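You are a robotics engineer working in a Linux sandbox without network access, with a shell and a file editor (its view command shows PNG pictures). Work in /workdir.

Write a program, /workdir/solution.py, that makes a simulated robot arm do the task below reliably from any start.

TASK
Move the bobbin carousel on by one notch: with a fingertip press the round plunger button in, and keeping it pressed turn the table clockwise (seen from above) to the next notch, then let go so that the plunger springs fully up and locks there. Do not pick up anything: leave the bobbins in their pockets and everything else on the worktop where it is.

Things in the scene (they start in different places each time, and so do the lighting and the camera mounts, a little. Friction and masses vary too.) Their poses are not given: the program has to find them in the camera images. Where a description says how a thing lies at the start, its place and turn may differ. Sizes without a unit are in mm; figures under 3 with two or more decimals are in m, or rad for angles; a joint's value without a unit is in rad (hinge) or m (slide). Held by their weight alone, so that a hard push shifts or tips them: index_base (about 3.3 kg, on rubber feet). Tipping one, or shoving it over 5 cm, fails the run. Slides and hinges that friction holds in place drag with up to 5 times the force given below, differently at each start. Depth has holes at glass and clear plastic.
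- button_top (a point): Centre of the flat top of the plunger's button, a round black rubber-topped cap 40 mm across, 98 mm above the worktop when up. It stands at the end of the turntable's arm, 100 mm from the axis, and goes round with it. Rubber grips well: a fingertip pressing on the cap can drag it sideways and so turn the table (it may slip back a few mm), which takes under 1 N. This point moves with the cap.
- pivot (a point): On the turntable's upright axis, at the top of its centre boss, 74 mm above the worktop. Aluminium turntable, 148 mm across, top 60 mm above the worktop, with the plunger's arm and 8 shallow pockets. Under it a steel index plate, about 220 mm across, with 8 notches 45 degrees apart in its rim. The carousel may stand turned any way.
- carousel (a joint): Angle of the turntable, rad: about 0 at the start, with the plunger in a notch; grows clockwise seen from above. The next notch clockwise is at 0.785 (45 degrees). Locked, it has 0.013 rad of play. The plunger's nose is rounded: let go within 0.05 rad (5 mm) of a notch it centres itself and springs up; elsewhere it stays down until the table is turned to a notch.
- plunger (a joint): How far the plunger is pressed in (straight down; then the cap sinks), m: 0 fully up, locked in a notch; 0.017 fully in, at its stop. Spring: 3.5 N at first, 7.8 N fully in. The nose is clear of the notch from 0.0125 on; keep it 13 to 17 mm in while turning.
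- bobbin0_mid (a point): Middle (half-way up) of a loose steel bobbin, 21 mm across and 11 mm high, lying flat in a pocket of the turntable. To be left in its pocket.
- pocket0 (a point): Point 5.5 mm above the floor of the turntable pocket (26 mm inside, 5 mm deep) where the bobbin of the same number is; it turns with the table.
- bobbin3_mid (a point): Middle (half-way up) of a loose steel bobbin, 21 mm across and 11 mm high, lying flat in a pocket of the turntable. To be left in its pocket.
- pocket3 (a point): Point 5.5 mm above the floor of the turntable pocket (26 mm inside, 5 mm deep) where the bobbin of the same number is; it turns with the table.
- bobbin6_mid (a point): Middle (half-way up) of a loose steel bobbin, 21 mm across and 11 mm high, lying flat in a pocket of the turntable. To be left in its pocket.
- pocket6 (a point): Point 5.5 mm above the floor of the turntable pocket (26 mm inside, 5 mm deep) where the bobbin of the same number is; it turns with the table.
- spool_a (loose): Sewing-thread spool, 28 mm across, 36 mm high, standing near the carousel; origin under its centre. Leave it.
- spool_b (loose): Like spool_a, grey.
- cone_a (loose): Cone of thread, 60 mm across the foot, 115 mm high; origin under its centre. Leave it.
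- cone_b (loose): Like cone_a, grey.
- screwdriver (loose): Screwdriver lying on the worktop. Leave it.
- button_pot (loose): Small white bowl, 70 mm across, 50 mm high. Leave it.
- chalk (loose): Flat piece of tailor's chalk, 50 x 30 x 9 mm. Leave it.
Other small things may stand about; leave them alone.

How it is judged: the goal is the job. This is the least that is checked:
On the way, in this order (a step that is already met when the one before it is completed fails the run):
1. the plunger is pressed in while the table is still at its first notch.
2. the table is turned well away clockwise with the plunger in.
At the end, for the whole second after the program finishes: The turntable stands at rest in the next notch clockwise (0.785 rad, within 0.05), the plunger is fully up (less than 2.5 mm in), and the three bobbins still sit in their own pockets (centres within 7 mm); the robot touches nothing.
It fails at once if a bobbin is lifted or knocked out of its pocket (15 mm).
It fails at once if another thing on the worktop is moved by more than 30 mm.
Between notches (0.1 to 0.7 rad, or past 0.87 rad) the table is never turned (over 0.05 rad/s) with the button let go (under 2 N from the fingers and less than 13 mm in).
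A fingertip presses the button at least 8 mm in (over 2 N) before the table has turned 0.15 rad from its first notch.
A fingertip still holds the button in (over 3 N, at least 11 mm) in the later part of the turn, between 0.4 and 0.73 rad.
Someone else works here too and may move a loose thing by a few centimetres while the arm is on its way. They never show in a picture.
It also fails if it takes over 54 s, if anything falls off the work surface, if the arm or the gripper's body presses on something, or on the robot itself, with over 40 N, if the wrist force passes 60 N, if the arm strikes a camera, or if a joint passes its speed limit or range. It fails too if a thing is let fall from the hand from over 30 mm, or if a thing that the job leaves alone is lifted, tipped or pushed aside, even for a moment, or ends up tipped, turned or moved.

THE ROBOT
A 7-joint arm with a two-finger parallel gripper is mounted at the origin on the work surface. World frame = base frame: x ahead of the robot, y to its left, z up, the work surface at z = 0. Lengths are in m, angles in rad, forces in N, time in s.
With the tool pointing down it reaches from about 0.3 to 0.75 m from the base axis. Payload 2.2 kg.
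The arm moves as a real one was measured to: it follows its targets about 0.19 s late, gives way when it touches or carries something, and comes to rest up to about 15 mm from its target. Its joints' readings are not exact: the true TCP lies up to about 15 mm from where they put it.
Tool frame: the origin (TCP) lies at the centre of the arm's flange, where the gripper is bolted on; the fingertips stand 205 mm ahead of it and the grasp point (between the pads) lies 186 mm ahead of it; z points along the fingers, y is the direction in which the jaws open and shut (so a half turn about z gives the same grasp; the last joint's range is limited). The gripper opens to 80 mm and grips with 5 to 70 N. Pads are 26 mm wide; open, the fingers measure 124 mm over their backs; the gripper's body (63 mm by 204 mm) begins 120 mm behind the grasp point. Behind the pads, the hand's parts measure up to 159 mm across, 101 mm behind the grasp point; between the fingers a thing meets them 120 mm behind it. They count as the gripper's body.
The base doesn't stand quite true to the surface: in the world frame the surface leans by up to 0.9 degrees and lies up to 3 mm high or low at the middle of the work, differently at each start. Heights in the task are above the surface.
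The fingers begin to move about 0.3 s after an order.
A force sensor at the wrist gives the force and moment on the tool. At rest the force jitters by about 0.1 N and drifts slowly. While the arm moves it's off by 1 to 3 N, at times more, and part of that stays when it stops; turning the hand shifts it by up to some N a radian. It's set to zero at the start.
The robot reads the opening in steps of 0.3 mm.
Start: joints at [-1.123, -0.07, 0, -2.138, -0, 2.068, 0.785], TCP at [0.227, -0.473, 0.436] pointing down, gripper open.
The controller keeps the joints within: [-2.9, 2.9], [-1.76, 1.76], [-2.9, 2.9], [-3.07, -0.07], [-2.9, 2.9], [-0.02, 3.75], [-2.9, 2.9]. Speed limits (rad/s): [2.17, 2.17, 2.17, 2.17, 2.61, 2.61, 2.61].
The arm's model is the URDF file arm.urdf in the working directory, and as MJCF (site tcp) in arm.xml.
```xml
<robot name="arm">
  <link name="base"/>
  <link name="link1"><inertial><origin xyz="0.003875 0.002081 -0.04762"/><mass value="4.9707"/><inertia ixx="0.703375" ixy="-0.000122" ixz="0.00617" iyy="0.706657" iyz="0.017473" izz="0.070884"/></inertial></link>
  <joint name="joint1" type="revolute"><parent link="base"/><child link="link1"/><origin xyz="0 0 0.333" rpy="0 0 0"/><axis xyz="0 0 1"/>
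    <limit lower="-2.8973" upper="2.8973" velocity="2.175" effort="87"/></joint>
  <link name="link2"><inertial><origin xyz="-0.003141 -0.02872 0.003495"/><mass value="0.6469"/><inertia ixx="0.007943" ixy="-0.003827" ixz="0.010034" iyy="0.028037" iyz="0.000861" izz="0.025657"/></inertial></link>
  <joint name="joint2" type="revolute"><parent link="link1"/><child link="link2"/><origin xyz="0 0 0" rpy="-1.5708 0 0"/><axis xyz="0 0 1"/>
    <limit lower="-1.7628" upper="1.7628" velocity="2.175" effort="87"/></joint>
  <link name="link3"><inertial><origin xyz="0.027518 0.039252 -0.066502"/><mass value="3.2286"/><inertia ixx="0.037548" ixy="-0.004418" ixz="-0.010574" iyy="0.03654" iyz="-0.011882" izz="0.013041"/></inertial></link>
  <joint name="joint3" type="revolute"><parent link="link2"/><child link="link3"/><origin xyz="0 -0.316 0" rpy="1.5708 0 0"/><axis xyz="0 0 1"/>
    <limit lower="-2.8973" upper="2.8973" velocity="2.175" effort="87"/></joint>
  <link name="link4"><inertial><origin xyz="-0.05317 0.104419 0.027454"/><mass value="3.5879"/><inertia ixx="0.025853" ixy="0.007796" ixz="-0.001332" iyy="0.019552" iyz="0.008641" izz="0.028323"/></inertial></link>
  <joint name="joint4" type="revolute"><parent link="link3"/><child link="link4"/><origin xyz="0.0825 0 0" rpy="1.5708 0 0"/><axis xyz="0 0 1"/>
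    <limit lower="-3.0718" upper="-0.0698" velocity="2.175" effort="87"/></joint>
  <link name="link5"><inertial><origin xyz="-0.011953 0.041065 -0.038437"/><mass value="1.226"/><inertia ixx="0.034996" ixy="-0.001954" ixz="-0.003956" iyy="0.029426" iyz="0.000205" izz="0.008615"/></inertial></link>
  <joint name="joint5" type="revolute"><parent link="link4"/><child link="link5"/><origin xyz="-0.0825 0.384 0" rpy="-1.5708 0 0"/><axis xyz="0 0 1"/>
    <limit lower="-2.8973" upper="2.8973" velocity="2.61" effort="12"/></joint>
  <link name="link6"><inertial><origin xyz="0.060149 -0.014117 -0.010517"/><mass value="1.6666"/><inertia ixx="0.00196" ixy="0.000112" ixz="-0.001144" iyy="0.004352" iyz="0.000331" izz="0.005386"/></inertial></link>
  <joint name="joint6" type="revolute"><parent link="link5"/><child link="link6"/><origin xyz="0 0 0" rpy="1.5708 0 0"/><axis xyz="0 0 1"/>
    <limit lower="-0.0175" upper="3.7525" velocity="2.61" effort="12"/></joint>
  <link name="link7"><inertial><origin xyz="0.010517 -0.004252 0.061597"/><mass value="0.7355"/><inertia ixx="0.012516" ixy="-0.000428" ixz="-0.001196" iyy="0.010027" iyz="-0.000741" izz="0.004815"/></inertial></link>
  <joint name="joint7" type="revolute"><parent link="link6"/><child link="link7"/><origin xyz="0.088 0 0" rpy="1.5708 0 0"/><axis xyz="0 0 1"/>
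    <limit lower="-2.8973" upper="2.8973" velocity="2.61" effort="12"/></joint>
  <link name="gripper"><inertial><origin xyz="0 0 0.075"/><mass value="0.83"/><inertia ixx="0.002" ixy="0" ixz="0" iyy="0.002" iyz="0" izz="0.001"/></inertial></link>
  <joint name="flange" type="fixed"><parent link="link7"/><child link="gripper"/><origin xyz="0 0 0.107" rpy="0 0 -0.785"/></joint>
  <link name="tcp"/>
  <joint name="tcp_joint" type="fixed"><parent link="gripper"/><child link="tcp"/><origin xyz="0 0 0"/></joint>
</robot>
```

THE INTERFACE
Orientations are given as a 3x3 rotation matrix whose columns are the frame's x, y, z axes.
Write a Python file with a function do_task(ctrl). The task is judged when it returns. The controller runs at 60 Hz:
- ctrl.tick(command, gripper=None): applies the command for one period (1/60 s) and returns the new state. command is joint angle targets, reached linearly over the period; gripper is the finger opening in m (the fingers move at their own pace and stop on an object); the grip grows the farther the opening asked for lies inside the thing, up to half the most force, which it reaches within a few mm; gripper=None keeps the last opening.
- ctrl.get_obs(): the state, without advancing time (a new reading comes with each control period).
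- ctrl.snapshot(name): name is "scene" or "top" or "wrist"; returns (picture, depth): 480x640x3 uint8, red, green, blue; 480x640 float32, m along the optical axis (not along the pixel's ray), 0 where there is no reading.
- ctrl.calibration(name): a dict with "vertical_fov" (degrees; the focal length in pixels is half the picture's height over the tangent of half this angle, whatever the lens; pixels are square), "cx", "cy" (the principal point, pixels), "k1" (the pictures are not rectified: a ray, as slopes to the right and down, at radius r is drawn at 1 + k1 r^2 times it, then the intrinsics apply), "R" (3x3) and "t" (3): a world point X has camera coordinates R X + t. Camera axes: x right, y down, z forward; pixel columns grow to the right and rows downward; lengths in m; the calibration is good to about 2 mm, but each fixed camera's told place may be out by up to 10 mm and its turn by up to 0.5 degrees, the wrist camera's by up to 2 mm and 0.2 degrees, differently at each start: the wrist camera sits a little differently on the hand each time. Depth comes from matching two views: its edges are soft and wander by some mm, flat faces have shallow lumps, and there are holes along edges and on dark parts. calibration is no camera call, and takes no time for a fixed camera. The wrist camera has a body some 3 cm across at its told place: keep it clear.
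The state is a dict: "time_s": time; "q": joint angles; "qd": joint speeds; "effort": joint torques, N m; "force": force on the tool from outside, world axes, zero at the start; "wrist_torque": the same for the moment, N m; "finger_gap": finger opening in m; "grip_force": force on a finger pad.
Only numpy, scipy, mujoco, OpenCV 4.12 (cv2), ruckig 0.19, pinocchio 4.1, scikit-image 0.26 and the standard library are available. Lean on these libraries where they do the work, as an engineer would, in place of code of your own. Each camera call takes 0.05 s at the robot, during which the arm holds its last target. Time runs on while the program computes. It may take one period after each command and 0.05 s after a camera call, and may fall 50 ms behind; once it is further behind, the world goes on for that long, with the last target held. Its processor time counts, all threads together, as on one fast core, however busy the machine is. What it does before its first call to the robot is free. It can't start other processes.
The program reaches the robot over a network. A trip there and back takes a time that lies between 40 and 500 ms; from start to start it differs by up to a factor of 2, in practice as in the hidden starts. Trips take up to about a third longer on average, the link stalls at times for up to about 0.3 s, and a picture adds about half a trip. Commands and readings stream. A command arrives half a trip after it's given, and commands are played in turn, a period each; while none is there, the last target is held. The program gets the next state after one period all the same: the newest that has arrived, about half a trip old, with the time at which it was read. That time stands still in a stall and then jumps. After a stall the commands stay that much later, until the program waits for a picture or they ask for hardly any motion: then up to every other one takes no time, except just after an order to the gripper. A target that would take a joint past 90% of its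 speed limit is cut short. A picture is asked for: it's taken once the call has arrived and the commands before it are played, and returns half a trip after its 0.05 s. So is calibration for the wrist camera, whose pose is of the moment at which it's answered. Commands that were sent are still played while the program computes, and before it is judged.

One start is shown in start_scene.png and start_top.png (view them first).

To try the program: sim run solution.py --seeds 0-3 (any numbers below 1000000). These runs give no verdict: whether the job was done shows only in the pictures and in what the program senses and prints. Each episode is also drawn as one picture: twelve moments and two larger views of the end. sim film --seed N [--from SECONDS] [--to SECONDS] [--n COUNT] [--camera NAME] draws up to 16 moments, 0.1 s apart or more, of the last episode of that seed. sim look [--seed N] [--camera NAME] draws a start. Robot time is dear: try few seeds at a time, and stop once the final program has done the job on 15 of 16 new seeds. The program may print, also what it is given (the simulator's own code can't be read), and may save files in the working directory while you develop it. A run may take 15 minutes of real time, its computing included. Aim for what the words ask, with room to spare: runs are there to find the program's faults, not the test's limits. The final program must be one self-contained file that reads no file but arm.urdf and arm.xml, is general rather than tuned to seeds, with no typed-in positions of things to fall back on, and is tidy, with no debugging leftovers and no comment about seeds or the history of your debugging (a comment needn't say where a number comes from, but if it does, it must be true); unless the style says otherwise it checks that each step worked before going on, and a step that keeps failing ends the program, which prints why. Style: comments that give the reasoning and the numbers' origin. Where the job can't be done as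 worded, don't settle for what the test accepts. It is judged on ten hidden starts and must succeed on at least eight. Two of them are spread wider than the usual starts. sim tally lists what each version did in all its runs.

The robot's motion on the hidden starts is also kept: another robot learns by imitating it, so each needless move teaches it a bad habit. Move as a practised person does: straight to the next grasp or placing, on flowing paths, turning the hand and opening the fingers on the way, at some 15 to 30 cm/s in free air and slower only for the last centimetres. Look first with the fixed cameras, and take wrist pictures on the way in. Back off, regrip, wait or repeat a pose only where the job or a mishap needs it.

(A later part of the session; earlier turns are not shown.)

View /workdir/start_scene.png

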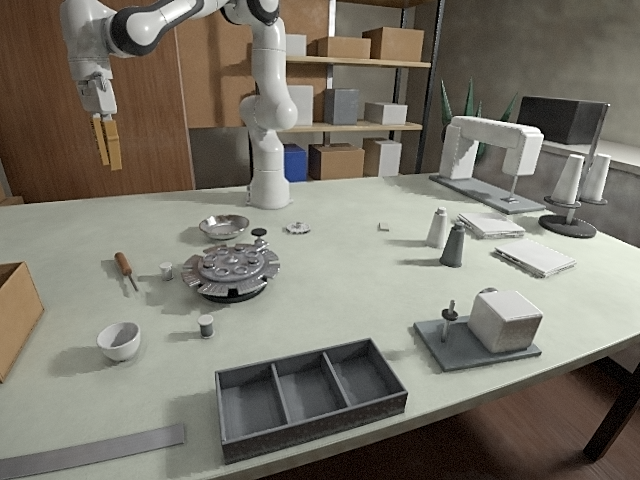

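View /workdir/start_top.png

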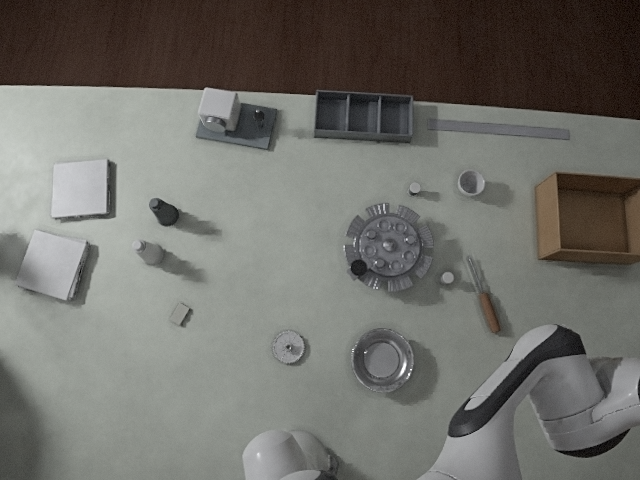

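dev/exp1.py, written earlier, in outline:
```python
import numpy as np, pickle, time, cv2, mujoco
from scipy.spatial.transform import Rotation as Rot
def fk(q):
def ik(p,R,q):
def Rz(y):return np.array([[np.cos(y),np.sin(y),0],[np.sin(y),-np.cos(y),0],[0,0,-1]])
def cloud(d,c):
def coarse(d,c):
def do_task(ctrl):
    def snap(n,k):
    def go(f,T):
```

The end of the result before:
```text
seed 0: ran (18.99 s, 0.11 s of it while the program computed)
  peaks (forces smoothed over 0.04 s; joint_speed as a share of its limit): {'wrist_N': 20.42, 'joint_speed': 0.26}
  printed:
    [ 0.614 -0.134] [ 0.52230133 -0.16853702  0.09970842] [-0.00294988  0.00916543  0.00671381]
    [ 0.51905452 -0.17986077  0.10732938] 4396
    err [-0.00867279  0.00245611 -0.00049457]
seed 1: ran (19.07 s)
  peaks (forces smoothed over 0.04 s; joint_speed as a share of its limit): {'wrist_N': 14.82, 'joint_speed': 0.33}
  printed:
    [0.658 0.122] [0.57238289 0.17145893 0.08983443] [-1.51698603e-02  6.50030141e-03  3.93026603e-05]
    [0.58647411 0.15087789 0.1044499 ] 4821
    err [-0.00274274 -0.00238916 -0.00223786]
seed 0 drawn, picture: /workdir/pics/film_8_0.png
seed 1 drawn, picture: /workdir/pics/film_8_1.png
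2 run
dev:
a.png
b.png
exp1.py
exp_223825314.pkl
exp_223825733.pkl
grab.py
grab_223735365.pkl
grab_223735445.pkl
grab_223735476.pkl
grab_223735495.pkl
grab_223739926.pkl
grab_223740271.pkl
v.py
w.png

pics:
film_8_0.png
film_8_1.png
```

```bash
cd /workdir; cat > dev/p1.py <<'E'
import sys;sys.path.insert(0,'dev')
from exp1 import *
import glob
np.set_printoptions(precision=2,suppress=True,linewidth=200)
rows=[]
for f in sorted(glob.glob('dev/exp_*.pkl')):
    log,pics,c,b=pickle.load(open(f,'rb'))
    print(f,c,b)
    for o,q,p,y in log[::12]:
        pp,R=fk(o['q']);print('%.2f'%o['time_s'],p*1e3,pp*1e3,(pp-p)*1e3,o['force'],(o['q']-q)*1e3,'%.1f'%(o['finger_gap']*1e3))
    rows.append(np.hstack([pics[k][0][0][...,::-1] for k in ['hover','pressed','turned']]))
    for k in ['hover','near','pressed','turned','up']:
        (im,d),cal,o1,o2=pics[k];p,R=fk(o2['q']);print(k,o1['time_s'],o2['time_s'],R.T@(-cal['R'].T@cal['t']-p)*1e3,(cal['R']@R).ravel())
cv2.imwrite('dev/a.png',np.vstack(rows))
E
python3 dev/p1.py
```

View /workdir/dev/a.png

View /workdir/pics/film_8_0.png

```text
dev/exp_223825314.pkl [0.67 0.1 ] [0.59 0.15 0.1 ]
0.19 [ 227.04 -472.65  231.  ] [ 227.03 -472.66  231.01] [-0.01 -0.01  0.01] [-0.01  0.03 -0.04] [-0.01  0.75 -0.01  1.09  0.   -1.22 -0.  ] 80.5
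0.37 [ 228.21 -470.48  230.8 ] [ 227.05 -472.65  231.01] [-1.16 -2.17  0.21] [0.06 0.01 0.02] [-1.87  4.86 -1.9   6.38 -0.14 -2.41  0.02] 80.5
0.56 [ 234.47 -458.79  229.69] [ 226.92 -472.41  230.71] [ -7.55 -13.62   1.02] [0.08 0.2  0.34] [-12.12  26.55 -12.24  33.53  -1.35  -8.52   0.04] 80.5
0.77 [ 248.55 -432.54  227.2 ] [ 227.59 -470.54  229.19] [-20.96 -38.     1.99] [-0.39  0.21 -0.23] [-35.85  72.9  -33.91  88.56  -5.99 -20.57  -0.64] 68.1
0.99 [ 271.36 -390.    223.16] [ 236.99 -456.8   224.47] [-34.36 -66.8    1.32] [-0.17 -0.81  0.39] [-66.18 130.83 -59.31 149.82 -18.97 -35.83  -4.12] 45.8
1.17 [ 302.39 -332.12  217.66] [ 251.68 -431.32  221.79] [-50.71 -99.19   4.13] [-1.62 -1.42 -1.64] [-107.04  172.26  -94.99  194.52  -46.13  -50.36  -14.18] 28.3
1.38 [ 340.   -261.98  211.  ] [ 278.59 -383.57  218.97] [ -61.4  -121.6     7.97] [0.92 0.61 0.95] [-147.34  165.25 -127.98  184.75  -77.22  -57.33  -33.77] 7.4
1.57 [ 381.76 -184.08  203.6 ] [ 311.95 -323.8   214.63] [ -69.81 -139.73   11.04] [-0.47  0.71 -0.56] [-182.87  112.69 -163.31  129.16  -94.99  -60.29  -57.38] 0.3
1.79 [ 424.79 -103.82  195.98] [ 355.93 -239.29  207.83] [ -68.87 -135.47   11.85] [-1.93  1.68  1.04] [-172.03    5.38 -175.71   24.09  -73.12  -63.33  -77.58] 0.3
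1.99 [466.06 -26.85 188.67] [ 395.5  -158.68  201.29] [ -70.56 -131.82   12.62] [ 0.05  0.62 -0.4 ] [-137.41 -108.81 -184.01  -80.18  -13.58  -63.56 -100.72] 0.3
2.17 [502.72  41.53 182.17] [426.64 -86.9  195.35] [ -76.08 -128.44   13.17] [ 2.71  2.98 -0.7 ] [-101.84 -227.01 -178.84 -184.28   77.15  -46.28 -131.84] 0.3
2.39 [532.47  97.01 176.9 ] [463.36  -5.39 189.36] [ -69.11 -102.4    12.45] [1.16 1.89 1.52] [ -81.58 -289.08 -122.45 -236.46  175.77  -11.07 -148.09] 0.3
2.58 [553.82 136.84 173.12] [494.06  54.12 184.48] [-59.76 -82.72  11.36] [ 0.95  2.58 -0.28] [ -94.06 -286.23  -63.21 -239.87  196.99   19.16 -134.2 ] 0.3
2.78 [566.49 160.47 170.88] [523.55 103.66 179.11] [-42.94 -56.81   8.23] [0.26 1.52 2.37] [ -88.14 -218.55  -19.07 -195.57  149.11   38.64  -89.91] 0.3
2.98 [571.67 170.12 169.96] [547.94 139.98 173.26] [-23.72 -30.14   3.3 ] [-0.31  0.96 -0.3 ] [ -56.   -129.6    -4.46 -129.67   85.94   48.02  -49.89] 0.3
3.19 [572.38 171.46 169.83] [562.54 161.61 168.33] [-9.84 -9.85 -1.51] [ 0.95  0.75 -0.95] [-20.98 -55.55  -3.64 -67.2   38.41  41.03 -26.11] 0.3
3.38 [572.38 171.46 169.83] [567.83 168.63 166.88] [-4.55 -2.83 -2.95] [ 0.04  0.8  -0.25] [ -8.19 -25.79  -3.64 -38.67  21.59  32.12 -19.45] 0.3
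3.58 [572.38 171.46 169.83] [569.5  169.2  167.26] [-2.89 -2.26 -2.57] [ 0.25  0.77 -0.33] [ -6.89 -19.3   -3.65 -30.35  18.23  27.84 -19.18] 0.3
4.18 [572.38 171.46 169.83] [569.65 169.07 167.6 ] [-2.74 -2.39 -2.23] [ 0.24  0.83 -0.17] [ -6.89 -19.3   -3.64 -29.35  17.96  26.7  -19.18] 0.3
4.38 [573.59 170.16 166.39] [569.65 169.07 167.6 ] [-3.94 -1.09  1.21] [ 0.29  0.89 -0.23] [ -7.71 -26.63  -0.48 -28.74  23.83  20.53 -20.26] 0.3
4.57 [578.22 165.15 153.15] [569.69 168.95 167.55] [-8.53  3.79 14.4 ] [ 0.34  0.9  -0.07] [-11.34 -55.14  12.33 -27.5   45.9   -2.62 -24.46] 0.3
4.78 [584.35 158.53 135.61] [569.37 167.33 163.78] [-14.98   8.81  28.17] [0.3  0.73 0.7 ] [-17.04 -85.69  30.53 -28.61  65.17 -31.9  -26.17] 0.3
4.97 [588.44 154.1  123.9 ] [569.33 159.93 151.05] [-19.11   5.83  27.15] [-0.26  0.12  0.9 ] [-21.39 -84.86  35.43 -30.31  59.8  -48.28 -23.65] 0.3
5.17 [589.22 153.27 121.69] [574.18 151.7  133.75] [-15.04  -1.57  12.07] [ 0.11 -0.11  0.22] [-22.24 -49.79  22.85 -28.33  35.28 -29.62 -21.28] 0.3
5.38 [589.22 153.27 121.69] [577.75 148.52 121.82] [-11.46  -4.75   0.14] [ 0.08  0.05 -0.78] [-21.07 -18.87  13.74 -22.39  18.66 -14.76 -19.34] 0.3
5.58 [589.22 153.27 121.69] [578.91 149.55 120.73] [-10.3   -3.72  -0.96] [0.38 0.59 0.14] [-18.99 -12.96  12.95 -18.29  16.11 -13.72 -17.86] 0.3
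6.13 [589.22 153.27 121.44] [579.59 150.77 121.55] [-9.63 -2.5   0.11] [0.03 0.47 0.23] [-17.09 -13.34  13.14 -16.15  16.32 -14.2  -17.  ] 0.3
6.33 [589.22 153.27 118.44] [579.6  150.77 121.56] [-9.62 -2.5   3.13] [-0.02  0.43  0.19] [-18.88 -18.08  15.44 -14.03  20.47 -20.02 -19.68] 0.3
6.55 [589.22 153.27 115.44] [579.72 150.29 121.38] [-9.5  -2.98  5.95] [0.15 0.76 0.35] [-20.25 -22.68  17.03 -12.01  23.07 -25.8  -21.46] 0.3
6.75 [589.22 153.27 112.44] [579.88 149.96 119.62] [-9.34 -3.31  7.18] [0.37 0.57 0.36] [-20.1  -24.04  17.15 -10.06  23.64 -29.52 -21.89] 0.3
6.93 [589.22 153.27 109.44] [580.22 150.1  116.83] [-9.   -3.17  7.39] [-0.07  0.81  0.07] [-19.83 -22.95  17.23  -8.17  23.8  -30.92 -22.12] 0.3
7.14 [589.22 153.27 106.44] [580.64 150.23 113.66] [-8.58 -3.04  7.22] [0.18 0.79 0.3 ] [-19.5  -21.06  17.1   -6.36  23.45 -31.53 -22.13] 0.3
7.35 [589.22 153.27 103.44] [581.06 150.35 110.74] [-8.16 -2.92  7.3 ] [-0.35  0.23  0.39] [-19.14 -19.78  17.04  -4.64  23.23 -32.35 -22.11] 0.3
7.52 [589.22 153.27 100.44] [581.39 150.46 108.42] [-7.83 -2.81  7.98] [-0.19  0.54  0.43] [-19.21 -19.86  17.5   -2.98  23.94 -34.14 -22.64] 0.3
7.74 [589.22 153.27  97.44] [581.83 150.58 105.24] [-7.39 -2.69  7.8 ] [0.24 0.24 0.88] [-18.64 -18.19  17.19  -1.4   23.34 -34.47 -22.39] 0.3
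7.95 [589.22 153.27  94.44] [582.16 150.69 102.43] [-7.06 -2.58  8.  ] [-0.25  0.32  3.12] [-18.42 -17.39  17.3    0.1   23.4  -35.51 -22.42] 0.3
8.14 [589.22 153.27  91.44] [582.23 150.69 102.34] [-6.99 -2.58 10.9 ] [-0.86  0.26  3.71] [-19.52 -22.34  19.67   1.53  25.59 -41.   -22.89] 0.3
8.34 [589.22 153.27  88.44] [582.24 150.68 101.55] [-6.98 -2.59 13.12] [-1.01  0.1   3.68] [-18.88 -26.31  20.29   2.89  27.25 -45.8  -23.06] 0.3
8.53 [589.22 153.27  85.44] [582.24 150.68  99.38] [-6.97 -2.59 13.95] [-1.64  0.55  4.13] [-18.68 -27.58  20.64   3.64  28.12 -48.07 -23.29] 0.3
8.74 [589.22 153.27  82.44] [582.24 150.69  96.93] [-6.98 -2.57 14.49] [-1.63  0.33  4.47] [-18.84 -28.51  21.18   3.83  28.71 -49.35 -23.44] 0.3
8.95 [589.22 153.27  79.44] [582.24 150.7   94.69] [-6.98 -2.57 15.25] [-2.09  0.59  5.05] [-18.87 -30.11  21.7    3.74  29.31 -50.62 -23.42] 0.3
9.14 [589.22 153.27  76.44] [582.24 150.7   92.61] [-6.98 -2.56 16.17] [-2.01  0.5   5.89] [-19.03 -32.05  22.36   3.63  30.2  -52.07 -23.62] 0.3
9.33 [589.22 153.27  73.44] [582.27 150.75  90.52] [-6.95 -2.52 17.08] [-2.19  0.68  6.33] [-19.22 -33.9   23.06   3.54  31.1  -53.41 -23.82] 0.3
9.55 [589.22 153.27  70.44] [582.38 150.97  88.17] [-6.84 -2.3  17.74] [-2.09  0.98  6.97] [-19.02 -35.19  23.56   3.42  31.61 -53.98 -23.6 ] 0.3
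9.73 [589.22 153.27  67.44] [582.5  151.17  86.19] [-6.72 -2.1  18.75] [-2.16  0.84  7.59] [-19.22 -37.03  24.45   3.5   32.76 -55.27 -23.81] 0.3
9.95 [589.22 153.27  64.44] [582.86 151.82  84.73] [-6.36 -1.45 20.29] [-3.11  0.99  9.37] [-19.37 -39.58  25.89   3.75  34.47 -56.24 -23.7 ] 0.3
10.15 [589.22 153.27  61.44] [583.25 152.43  84.61] [-5.96 -0.83 23.17] [-3.32  1.02 11.14] [-19.23 -44.76  27.82   4.44  36.68 -59.68 -23.37] 0.3
10.34 [589.22 153.27  61.19] [583.65 153.07  84.44] [-5.57 -0.19 23.26] [-3.49  1.1  12.56] [-17.1  -44.89  26.9    4.49  35.23 -58.14 -20.75] 0.3
10.55 [589.22 153.27  61.19] [584.02 153.69  84.39] [-5.19  0.43 23.2 ] [-3.65  1.42 13.14] [-15.17 -44.74  26.01   4.49  33.8  -56.36 -18.31] 0.3
10.74 [589.22 153.27  61.19] [584.06 153.74  84.39] [-5.16  0.47 23.2 ] [-3.66  1.51 13.26] [-14.97 -44.74  25.89   4.49  33.68 -56.19 -17.99] 0.3
10.95 [589.22 153.27  61.19] [584.05 153.74  84.38] [-5.16  0.48 23.19] [-3.69  1.58 13.23] [-14.96 -44.73  25.89   4.49  33.69 -56.2  -17.95] 0.3
11.57 [589.35 153.5   61.19] [584.06 153.75  84.39] [-5.29  0.25 23.21] [-3.72  1.48 13.08] [-15.96 -45.13  26.49   3.72  33.56 -55.93 -20.9 ] 0.3
11.77 [590.34 155.16  61.19] [584.06 153.75  84.39] [-6.27 -1.4  23.2 ] [-3.67  1.47 13.3 ] [-22.91 -47.84  30.56  -1.78  32.68 -54.02 -41.02] 0.3
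11.97 [592.78 158.98  61.19] [584.27 154.19  84.32] [-8.51 -4.78 23.13] [-3.39  0.61 13.92] [-37.62 -54.55  39.15 -15.31  30.57 -48.07 -80.63] 0.3
12.17 [597.1  164.91  61.19] [585.16 155.8   84.27] [-11.94  -9.11  23.08] [-3.02  1.42 13.64] [ -57.67  -66.29   50.93  -38.17   27.09  -35.75 -130.99] 0.3
12.38 [603.45 172.22  61.19] [587.11 158.73  84.45] [-16.34 -13.5   23.26] [-3.09  0.38 12.46] [ -73.13  -81.65   59.11  -64.73   22.26  -23.24 -172.9 ] 0.3
12.57 [611.63 179.85  61.19] [592.   165.14  84.5 ] [-19.63 -14.71  23.31] [-2.59  1.31 13.3 ] [ -84.01  -93.08   66.93  -88.32   16.1    -8.07 -205.07] 0.3
12.78 [620.95 186.71  61.19] [600.63 174.43  84.51] [-20.33 -12.29  23.33] [-3.24  0.86 13.52] [ -85.02  -98.53   69.76 -103.78    8.88    9.12 -208.64] 0.3
12.96 [630.32 192.1   61.19] [610.44 182.7   84.53] [-19.88  -9.39  23.34] [-2.15  2.27 13.79] [ -83.74 -101.9    70.87 -115.91    1.21   26.34 -205.68] 0.3
13.18 [638.51 195.77  61.19] [622.4  190.37  84.55] [-16.11  -5.4   23.37] [-2.41  2.97 13.51] [ -70.69  -95.64   63.18 -109.18   -5.87   33.35 -165.84] 0.3
13.38 [644.56 197.94  61.19] [632.32 195.11  84.59] [-12.24  -2.83  23.4 ] [-1.95  2.59 12.79] [ -57.19  -86.12   54.61  -94.06  -11.22   29.76 -124.02] 0.3
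13.57 [648.02 198.98  61.19] [640.41 198.1   84.58] [-7.6  -0.88 23.39] [-1.87  1.37 13.2 ] [-43.52 -74.29  44.19 -73.31 -11.19  23.11 -81.74] 0.3
13.78 [649.2  199.3   61.19] [646.75 199.92  84.58] [-2.45  0.62 23.39] [-1.31  1.43 12.65] [-30.33 -61.    33.21 -49.11  -8.52  14.78 -39.31] 0.3
13.97 [649.27 199.32  61.19] [650.2  200.73  84.57] [ 0.93  1.41 23.38] [-1.76  1.87 12.95] [-22.35 -52.16  26.46 -32.92  -6.61   8.97 -12.75] 0.3
14.17 [649.27 199.32  61.19] [651.47 200.99  84.57] [ 2.21  1.67 23.38] [-1.53  1.66 13.31] [-19.74 -48.69  24.32 -26.69  -6.07   6.61  -3.85] 0.3
14.38 [649.27 199.32  61.19] [651.7  201.04  84.57] [ 2.43  1.72 23.38] [-1.87  1.72 12.96] [-19.44 -47.96  24.11 -25.44  -5.91   6.04  -2.03] 0.3
14.57 [649.27 199.32  61.19] [651.69 201.04  84.56] [ 2.43  1.72 23.38] [-1.8   1.75 12.82] [-19.45 -47.93  24.12 -25.4   -5.88   5.98  -1.76] 0.3
14.78 [649.27 199.32  61.19] [651.7  201.04  84.57] [ 2.43  1.72 23.38] [-1.74  1.73 12.71] [-19.46 -47.93  24.12 -25.39  -5.88   5.98  -1.7 ] 0.3
15.37 [649.27 199.32  61.27] [651.71 201.03  84.58] [ 2.44  1.71 23.31] [-1.77  1.66 12.86] [-19.43 -47.82  24.07 -25.41  -5.95   6.12  -1.65] 0.3
15.53 [649.27 199.32  63.67] [651.7  201.05  84.57] [ 2.43  1.73 20.9 ] [-1.77  1.73 12.74] [-18.53 -44.23  22.71 -26.14  -7.77  10.25  -0.59] 0.3
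15.78 [649.27 199.32  70.87] [651.7  201.04  84.65] [ 2.43  1.72 13.77] [-1.57  1.81 11.98] [-15.98 -33.66  18.7  -28.36 -12.95  22.31   2.59] 0.3
15.96 [649.27 199.32  82.04] [651.65 200.98  84.93] [2.38 1.66 2.88] [-1.06  1.85  9.61] [-12.23 -17.75  12.69 -32.07 -20.31  40.33   7.5 ] 0.3
16.17 [649.27 199.32  94.35] [651.65 200.89  85.92] [ 2.38  1.57 -8.43] [-0.65  2.4   6.77] [ -8.32  -0.87   6.4  -35.05 -26.35  57.41  12.87] 0.3
16.35 [649.27 199.32 104.44] [651.84 200.86  89.49] [  2.57   1.54 -14.95] [-1.46  1.6   5.8 ] [ -3.82  12.38   1.51 -29.36 -27.27  58.88  17.22] 0.3
16.57 [649.27 199.32 109.99] [650.76 199.21  92.84] [  1.5   -0.11 -17.15] [-0.07  0.76 -0.23] [ -1.11  18.81  -1.18 -21.54 -27.56  46.49  19.57] 0.3
16.76 [649.27 199.32 111.19] [651.23 197.81  95.94] [  1.97  -1.51 -15.25] [-0.06  0.47  0.17] [ -0.8   18.93  -1.72 -14.7  -27.14  36.41  20.09] 0.3
16.98 [649.27 199.32 111.19] [652.16 196.86 101.75] [ 2.89 -2.46 -9.44] [-0.16  0.1   0.37] [ -0.8   11.89  -1.73  -9.3  -23.75  25.77  20.08] 0.3
17.17 [649.27 199.32 111.19] [652.11 196.61 103.34] [ 2.85 -2.71 -7.85] [0.05 0.33 0.11] [ -0.81   9.13  -1.71  -9.12 -22.83  23.33  20.09] 0.3
hover 4.0167 4.1667 [  69.88   13.07 -186.01] [-0.    1.   -0.   -0.97 -0.   -0.24 -0.24  0.    0.97]
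near 5.9917 6.1167 [  69.88   13.08 -186.  ] [-0.    1.   -0.   -0.97 -0.   -0.24 -0.24  0.    0.97]
pressed 11.2083 11.375 [  69.88   13.08 -186.  ] [-0.    1.   -0.   -0.97 -0.   -0.24 -0.24  0.    0.97]
turned 15.1333 15.2583 [  69.89   13.08 -185.99] [-0.    1.   -0.   -0.97 -0.   -0.24 -0.24  0.    0.97]
up 17.5167 17.7 [  69.89   13.07 -186.  ] [-0.    1.   -0.   -0.97 -0.   -0.24 -0.24  0.    0.97]
dev/exp_223825733.pkl [ 0.61 -0.15] [ 0.52 -0.18  0.11]
0.24 [ 227.04 -472.65  231.01] [ 227.04 -472.66  231.01] [-0.   -0.01  0.  ] [-0.01 -0.06 -0.06] [ 0.    0.76 -0.01  1.09  0.   -1.21 -0.02] 80.5
0.46 [ 228.04 -471.63  230.84] [ 227.04 -472.65  231.  ] [-1.   -1.03  0.17] [ 0.03 -0.14  0.01] [-1.29  2.07 -1.25  3.05 -0.1  -1.88  1.21] 80.5
0.66 [ 233.4  -466.11  229.9 ] [ 226.92 -472.41  230.71] [-6.47 -6.3   0.8 ] [-0.05 -0.06  0.03] [-8.33  8.88 -7.94 12.74 -0.7  -5.4   7.77] 80.5
0.84 [ 245.43 -453.71  227.81] [ 227.49 -471.35  229.93] [-17.94 -17.64   2.12] [-0.35 -0.42  0.14] [-24.23  23.08 -21.39  32.88  -2.48 -13.03  22.32] 69.8
1.04 [ 264.93 -433.63  224.43] [ 234.17 -465.56  227.49] [-30.76 -31.93   3.06] [-0.23  0.27  0.4 ] [-44.04  42.78 -36.85  58.81  -6.29 -24.64  44.24] 49.9
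1.25 [ 291.46 -406.3   219.82] [ 249.35 -451.45  223.2 ] [-42.11 -45.15   3.38] [-0.76 -0.42 -0.03] [-62.3   58.95 -52.29  79.45 -12.81 -39.18  62.03] 29.0
1.46 [ 323.62 -373.18  214.23] [ 271.75 -427.9   219.59] [-51.86 -54.72   5.36] [-0.33 -0.62 -0.76] [-77.89  55.5  -65.37  81.21 -21.56 -52.35  74.97] 8.1
1.64 [ 359.32 -336.4   208.03] [ 297.38 -401.45  215.87] [-61.95 -65.05   7.84] [ 0.26 -0.01  2.08] [-93.41  37.13 -79.46  66.38 -30.11 -56.87  86.73] 0.3
1.82 [ 396.11 -298.51  201.63] [ 327.55 -369.95  210.93] [-68.57 -71.44   9.29] [-0.37  0.19  0.11] [-102.27    7.48  -89.52   36.81  -30.53  -56.54   92.64] 0.3
2.02 [ 431.4  -262.17  195.5 ] [ 363.16 -331.92  205.11] [-68.24 -69.75   9.6 ] [ 0.89  0.14 -1.04] [-98.04 -27.65 -89.31  -1.44 -20.45 -51.03  89.04] 0.3
2.26 [ 462.74 -229.88  190.06] [ 402.5  -286.13  201.23] [-60.25 -56.25  11.18] [0.39 0.73 1.39] [-77.6  -66.76 -73.13 -41.3   -5.84 -41.35  75.29] 0.3
2.46 [ 488.18 -203.69  185.64] [ 432.44 -248.62  194.87] [-55.74 -44.94   9.23] [-1.    0.41 -0.92] [-62.44 -91.57 -59.84 -75.13   9.94 -25.4   63.15] 0.3
2.66 [ 506.43 -184.88  182.47] [ 460.3  -216.29  189.01] [-46.13 -31.41   6.55] [-0.27  0.21 -0.31] [-46.49 -91.5  -43.51 -83.15  25.46 -14.62  47.64] 0.3
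2.86 [ 517.26 -173.73  180.58] [ 483.77 -191.43  184.98] [-33.49 -17.7    4.4 ] [-0.39 -0.51  0.13] [-30.82 -73.7  -27.25 -69.58  33.24 -10.43  32.02] 0.3
3.06 [ 521.69 -169.17  179.82] [ 499.85 -175.86  181.86] [-21.84  -6.69   2.04] [0.18 0.28 0.62] [-16.28 -48.97 -13.36 -47.97  25.86  -9.7   21.83] 0.3
3.26 [ 522.3  -168.54  179.71] [ 509.22 -167.91  179.86] [-13.09   0.62   0.15] [-0.06  0.14  0.14] [ -5.97 -27.96  -4.23 -29.04  17.35  -9.64  14.71] 0.3
3.43 [ 522.3  -168.54  179.71] [ 512.67 -165.88  179.13] [-9.63  2.66 -0.58] [-0.87 -0.07  0.08] [ -2.75 -18.91  -1.4  -20.62  13.8   -9.64  10.88] 0.3
3.65 [ 522.3  -168.54  179.71] [ 513.54 -166.02  179.11] [-8.77  2.51 -0.6 ] [-1.07 -0.02 -0.3 ] [ -2.6  -16.57  -1.22 -18.06  12.94  -9.65   8.62] 0.3
4.28 [ 522.3  -168.54  179.71] [ 513.62 -166.08  179.21] [-8.68  2.46 -0.5 ] [-0.95 -0.06 -0.17] [ -2.61 -16.58  -1.22 -17.84  12.84  -9.65   8.15] 0.3
4.47 [ 522.69 -169.52  175.64] [ 513.63 -166.08  179.21] [-9.06  3.44  3.57] [-1.    0.06 -0.27] [ -2.32 -23.94  -0.43 -15.29  16.47 -18.95   7.07] 0.3
4.67 [ 524.18 -173.31  159.99] [ 513.56 -166.14  179.04] [-10.63   7.17  19.05] [-1.07 -0.21 -0.16] [ -1.47 -52.91   3.12  -6.83  30.68 -54.33   2.46] 0.3
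4.88 [ 526.16 -178.33  139.27] [ 514.96 -167.31  174.25] [-11.19  11.03  34.99] [-0.59 -0.58  0.69] [ -1.08 -82.61   9.18   1.18  45.16 -89.43  -4.8 ] 0.3
5.08 [ 527.48 -181.68  125.44] [ 519.3  -169.85  158.46] [-8.18 11.84 33.02] [-0.61 -0.19 -0.76] [ -1.42 -74.84  13.66   3.7   43.87 -84.54 -10.28] 0.3
5.28 [ 527.73 -182.32  122.82] [ 521.86 -174.19  136.99] [-5.87  8.12 14.17] [-0.13 -0.83 -0.84] [ -1.54 -34.14   8.73   0.95  27.64 -47.85 -11.39] 0.3
5.45 [ 527.73 -182.32  122.82] [ 522.85 -176.67  125.12] [-4.88  5.64  2.3 ] [-0.87 -0.61 -0.34] [ -1.54  -7.82   4.34   0.84  17.89 -26.51 -11.38] 0.3
5.67 [ 527.73 -182.32  122.82] [ 523.3  -177.1   122.28] [-4.43  5.22 -0.54] [-0.52 -0.2  -0.18] [ -1.53  -1.42   3.62   0.84  15.51 -20.79 -11.38] 0.3
6.23 [ 527.73 -182.32  122.57] [ 523.43 -177.15  122.32] [-4.29  5.17 -0.25] [-0.68 -0.22 -0.15] [ -1.58  -1.83   3.68   1.04  15.67 -20.88 -11.53] 0.3
6.42 [ 527.73 -182.32  119.57] [ 523.43 -177.15  122.32] [-4.29  5.16  2.75] [-0.66 -0.24 -0.31] [ -2.17  -6.83   4.4    3.34  18.55 -27.77 -13.52] 0.3
6.62 [ 527.73 -182.32  116.57] [ 523.58 -177.35  122.37] [-4.14  4.96  5.8 ] [-0.81 -0.17 -0.11] [ -2.79 -11.88   5.15   5.59  20.63 -34.01 -15.54] 0.3
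6.83 [ 527.73 -182.32  113.57] [ 523.95 -177.68  121.72] [-3.78  4.64  8.15] [-0.54 -0.15 -0.07] [ -3.42 -15.52   5.93   7.46  21.62 -38.08 -17.59] 0.3
7.03 [ 527.73 -182.32  110.57] [ 524.03 -177.62  118.66] [-3.7   4.7   8.09] [-0.56 -0.54 -0.14] [ -4.09 -15.3    6.75   7.53  21.86 -38.09 -19.02] 0.3
7.24 [ 527.73 -182.32  107.57] [ 524.08 -177.53  115.21] [-3.65  4.78  7.63] [-0.49  0.29 -0.44] [ -4.78 -14.33   7.59   7.45  21.76 -37.52 -19.21] 0.3
7.44 [ 527.73 -182.32  104.57] [ 524.09 -177.63  112.22] [-3.64  4.68  7.64] [-0.76  0.06 -0.35] [ -5.49 -14.32   8.21   7.45  21.86 -37.58 -19.46] 0.3
7.61 [ 527.73 -182.32  101.57] [ 524.06 -177.75  109.78] [-3.67  4.56  8.21] [-0.43 -0.   -0.37] [ -6.24 -15.4    8.86   7.65  22.51 -38.79 -20.03] 0.3
7.84 [ 527.73 -182.32   98.57] [ 524.02 -177.9   106.32] [-3.71  4.42  7.75] [-0.29  0.1   0.02] [ -7.01 -14.7    9.42   7.15  22.1  -37.71 -19.94] 0.3
8.01 [ 527.73 -182.32   95.57] [ 524.07 -178.05  105.6 ] [-3.66  4.27 10.03] [-1.32  0.6   2.94] [ -7.82 -18.73  10.36   8.54  24.08 -42.66 -20.95] 0.3
8.23 [ 527.73 -182.32   92.57] [ 524.04 -178.1   105.09] [-3.69  4.22 12.51] [-1.2   1.06  3.6 ] [ -8.64 -24.08  11.45   8.57  26.35 -46.6  -21.76] 0.3
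8.43 [ 527.73 -182.32   89.57] [ 524.05 -178.08  103.15] [-3.68  4.23 13.58] [-1.78  0.7   3.96] [ -9.51 -26.95  12.6    7.58  27.28 -47.21 -22.06] 0.3
8.64 [ 527.73 -182.32   86.57] [ 524.09 -178.07  100.69] [-3.63  4.25 14.11] [-1.69  0.53  4.17] [-10.4  -28.15  13.8    7.39  27.46 -47.99 -21.98] 0.3
8.83 [ 527.73 -182.32   83.57] [ 524.15 -178.14   98.62] [-3.57  4.18 15.05] [-1.81  1.11  4.57] [-11.32 -30.06  15.04   7.45  27.72 -49.57 -22.06] 0.3
9.03 [ 527.73 -182.32   80.57] [ 524.23 -178.23   96.63] [-3.5   4.09 16.05] [-2.11  0.68  5.58] [-12.28 -32.15  16.34   7.44  27.86 -51.1  -22.08] 0.3
9.23 [ 527.73 -182.32   77.57] [ 524.33 -178.43   94.42] [-3.4   3.88 16.85] [-2.18  0.88  5.74] [-13.28 -33.82  17.49   7.3   27.75 -51.98 -22.04] 0.3
9.44 [ 527.73 -182.32   74.57] [ 524.51 -178.84   92.22] [-3.21  3.48 17.65] [-2.2   1.06  6.74] [-14.3  -35.37  18.33   7.31  27.78 -52.6  -22.34] 0.3
9.64 [ 527.73 -182.32   71.57] [ 524.69 -179.23   90.1 ] [-3.04  3.09 18.52] [-1.65  0.41  6.96] [-15.35 -37.05  19.22   7.38  27.95 -53.46 -22.75] 0.3
9.84 [ 527.73 -182.32   68.57] [ 524.85 -179.59   88.14] [-2.88  2.73 19.57] [-2.08  0.76  7.69] [-16.45 -39.05  20.2    7.52  28.37 -54.78 -23.33] 0.3
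10.04 [ 527.73 -182.32   65.57] [ 525.28 -180.7    87.86] [-2.44  1.62 22.28] [-2.79  0.81  9.52] [-17.59 -44.09  20.84   8.34  28.49 -57.91 -24.1 ] 0.3
10.24 [ 527.73 -182.32   63.57] [ 525.66 -181.62   87.67] [-2.07  0.69 24.09] [-3.14  0.96 11.51] [-18.35 -47.53  21.26   8.6   27.54 -59.19 -24.01] 0.3
10.43 [ 527.73 -182.32   63.57] [ 526.07 -182.6    87.52] [-1.66 -0.28 23.95] [-3.01  0.78 12.92] [-17.94 -47.07  20.17   8.3   24.19 -56.13 -22.34] 0.3
10.63 [ 527.73 -182.32   63.57] [ 526.3  -183.06   87.53] [-1.43 -0.74 23.95] [-3.09  0.75 12.92] [-17.51 -46.96  19.47   8.27  22.64 -54.85 -21.64] 0.3
10.83 [ 527.73 -182.32   63.57] [ 526.3  -183.08   87.52] [-1.43 -0.76 23.95] [-3.17  0.82 12.87] [-17.41 -46.95  19.4    8.27  22.42 -54.82 -21.52] 0.3
11.41 [ 527.72 -182.3    63.57] [ 526.31 -183.08   87.53] [-1.42 -0.78 23.96] [-3.12  0.78 12.87] [-17.43 -46.94  19.41   8.3   22.38 -54.81 -21.67] 0.3
11.61 [ 527.45 -181.58   63.57] [ 526.31 -183.08   87.53] [-1.14 -1.5  23.96] [-3.23  0.83 12.84] [-18.96 -45.6   19.98  10.15  21.58 -55.52 -30.13] 0.3
11.81 [ 526.49 -178.82   63.57] [ 526.31 -183.06   87.5 ] [-0.18 -4.24 23.93] [-3.28  0.6  13.19] [-24.5  -40.7   21.82  16.85  18.61 -57.96 -59.34] 0.3
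11.99 [ 524.85 -173.4    63.57] [ 526.32 -182.95   87.41] [ 1.48 -9.55 23.84] [-3.4  -0.01 13.98] [ -34.48  -31.82   24.39   28.94   13.13  -62.28 -108.26] 0.3
12.19 [ 523.01 -165.28   63.57] [ 526.39 -182.7    87.25] [  3.38 -17.42  23.68] [-4.38 -1.74 15.94] [ -47.4   -20.46   26.     44.48    5.21  -67.71 -163.05] 0.3
12.39 [ 521.71 -155.02   63.57] [ 525.91 -181.22   87.26] [  4.2  -26.2   23.69] [-5.27 -2.17 15.81] [ -60.81  -13.33   25.78   54.44   -2.71  -69.48 -213.18] 0.3
12.61 [ 521.53 -143.64   63.57] [ 523.13 -173.16   87.33] [  1.6  -29.52  23.75] [-5.69 -1.28 16.81] [ -67.42  -17.24   26.34   50.41   -8.98  -71.97 -234.88] 0.3
12.78 [ 522.65 -132.4    63.57] [ 520.81 -164.05   87.4 ] [ -1.84 -31.65  23.82] [-5.58 -1.58 16.24] [ -73.78  -24.05   28.11   42.29  -13.38  -73.66 -264.25] 0.3
13.01 [ 524.74 -122.56   63.57] [ 519.04 -150.5    87.49] [ -5.7  -27.94  23.91] [-6.06 -2.46 17.49] [ -67.39  -36.06   27.66   27.37  -15.88  -73.86 -229.85] 0.3
13.21 [ 527.08 -115.     63.57] [ 519.03 -138.94   87.57] [ -8.05 -23.94  24.  ] [-6.64 -1.22 18.24] [ -59.97  -44.72   27.27   16.37  -17.02  -73.19 -193.07] 0.3
13.40 [ 528.95 -110.15   63.57] [ 520.12 -129.     87.63] [ -8.84 -18.85  24.06] [-7.3   0.1  18.37] [ -49.47  -50.15   26.24    9.37  -17.42  -72.26 -144.87] 0.3
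13.61 [ 529.94 -107.85   63.57] [ 521.81 -120.75   87.68] [ -8.14 -12.89  24.11] [-7.82  0.69 18.58] [-35.92 -52.3   24.14   6.7  -17.45 -71.66 -83.38] 0.3
13.79 [ 530.16 -107.36   63.57] [ 522.86 -116.09   87.71] [-7.3  -8.72 24.13] [-6.39 -0.06 18.74] [-26.21 -52.76  22.25   6.28 -16.46 -71.52 -39.32] 0.3
14.01 [ 530.16 -107.36   63.57] [ 523.49 -113.99   87.73] [-6.68 -6.62 24.15] [-6.34  0.86 18.75] [-20.74 -52.8   20.69   6.28 -15.65 -70.92 -12.95] 0.3
14.20 [ 530.16 -107.36   63.57] [ 523.54 -113.83   87.72] [-6.62 -6.47 24.15] [-6.16  1.01 18.44] [-20.19 -52.81  20.3    6.28 -15.04 -70.82  -8.16] 0.3
14.41 [ 530.16 -107.36   63.57] [ 523.54 -113.83   87.73] [-6.62 -6.47 24.15] [-6.24  0.95 18.5 ] [-20.19 -52.82  20.22   6.28 -14.75 -70.81  -7.46] 0.3
14.60 [ 530.16 -107.36   63.57] [ 523.54 -113.84   87.73] [-6.62 -6.48 24.15] [-6.18  1.01 18.51] [-20.2  -52.81  20.21   6.29 -14.72 -70.81  -7.35] 0.3
14.79 [ 530.16 -107.36   63.57] [ 523.54 -113.84   87.73] [-6.62 -6.48 24.15] [-6.24  0.88 18.48] [-20.2  -52.82  20.21   6.29 -14.72 -70.81  -7.34] 0.3
15.41 [ 530.16 -107.36   64.15] [ 523.54 -113.84   87.73] [-6.62 -6.48 23.58] [-6.21  0.85 18.56] [-20.02 -51.63  19.96   6.1  -15.38 -69.52  -6.87] 0.3
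15.62 [ 530.16 -107.36   68.46] [ 523.55 -113.83   87.75] [-6.61 -6.47 19.29] [-6.04  0.78 18.3 ] [-18.75 -42.88  18.14   4.64 -20.19 -59.76  -3.46] 0.3
15.81 [ 530.16 -107.36   77.56] [ 523.65 -113.65   87.93] [-6.51 -6.29 10.36] [-5.79  0.75 16.18] [-16.31 -24.99  14.66   1.05 -28.72 -39.02   3.53] 0.3
16.02 [ 530.16 -107.36   89.62] [ 523.9  -113.09   88.33] [-6.26 -5.73 -1.28] [-5.11  0.56 11.81] [-13.53  -2.38  10.76  -4.74 -36.88 -11.23  12.36] 0.3
16.22 [ 530.16 -107.36  101.38] [ 524.32 -112.21   89.  ] [ -5.84  -4.85 -12.38] [-3.89 -0.02  6.5 ] [-11.26  18.3    7.69 -11.53 -41.47  16.24  20.5 ] 0.3
16.40 [ 530.16 -107.36  109.75] [ 524.74 -111.73   92.61] [ -5.42  -4.37 -17.14] [-5.24 -0.25  5.82] [ -9.89  25.57   5.9  -17.06 -40.6   31.54  25.97] 0.3
16.62 [ 530.16 -107.36  113.27] [ 528.26 -111.33   98.93] [ -1.9   -3.97 -14.33] [-0.42 -0.03 -0.41] [ -8.5   22.11   5.23 -15.51 -33.57  37.06  28.1 ] 0.3
16.82 [ 530.16 -107.36  113.57] [ 530.35 -111.33  102.23] [  0.19  -3.97 -11.35] [-0.14  0.24 -0.25] [ -8.27  19.43   5.17 -10.93 -28.87  34.03  26.34] 0.3
17.00 [ 530.16 -107.36  113.57] [ 530.7  -111.55  105.31] [ 0.54 -4.19 -8.26] [-0.23 -0.29 -0.19] [ -8.27  14.19   5.18  -8.61 -26.09  27.74  24.51] 0.3
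17.21 [ 530.16 -107.36  113.57] [ 530.62 -111.63  106.28] [ 0.46 -4.27 -7.29] [-0.16 -0.   -0.17] [ -8.27  12.02   5.18  -8.56 -25.45  25.97  24.08] 0.3
hover 4.0917 4.2167 [  69.88   13.07 -186.  ] [-0.    1.   -0.   -0.97 -0.   -0.24 -0.24  0.    0.97]
near 6.0917 6.225 [  69.88   13.07 -186.  ] [-0.    1.   -0.   -0.97 -0.   -0.24 -0.24  0.    0.97]
pressed 11.2167 11.3333 [  69.88   13.07 -185.99] [-0.    1.   -0.   -0.97 -0.   -0.24 -0.24  0.    0.97]
turned 15.1167 15.2417 [  69.88   13.07 -186.  ] [-0.    1.   -0.   -0.97 -0.   -0.24 -0.24  0.    0.97]
up 17.4917 17.625 [  69.88   13.07 -186.  ] [-0.    1.   -0.   -0.97 -0.   -0.24 -0.24  0.    0.97]
```

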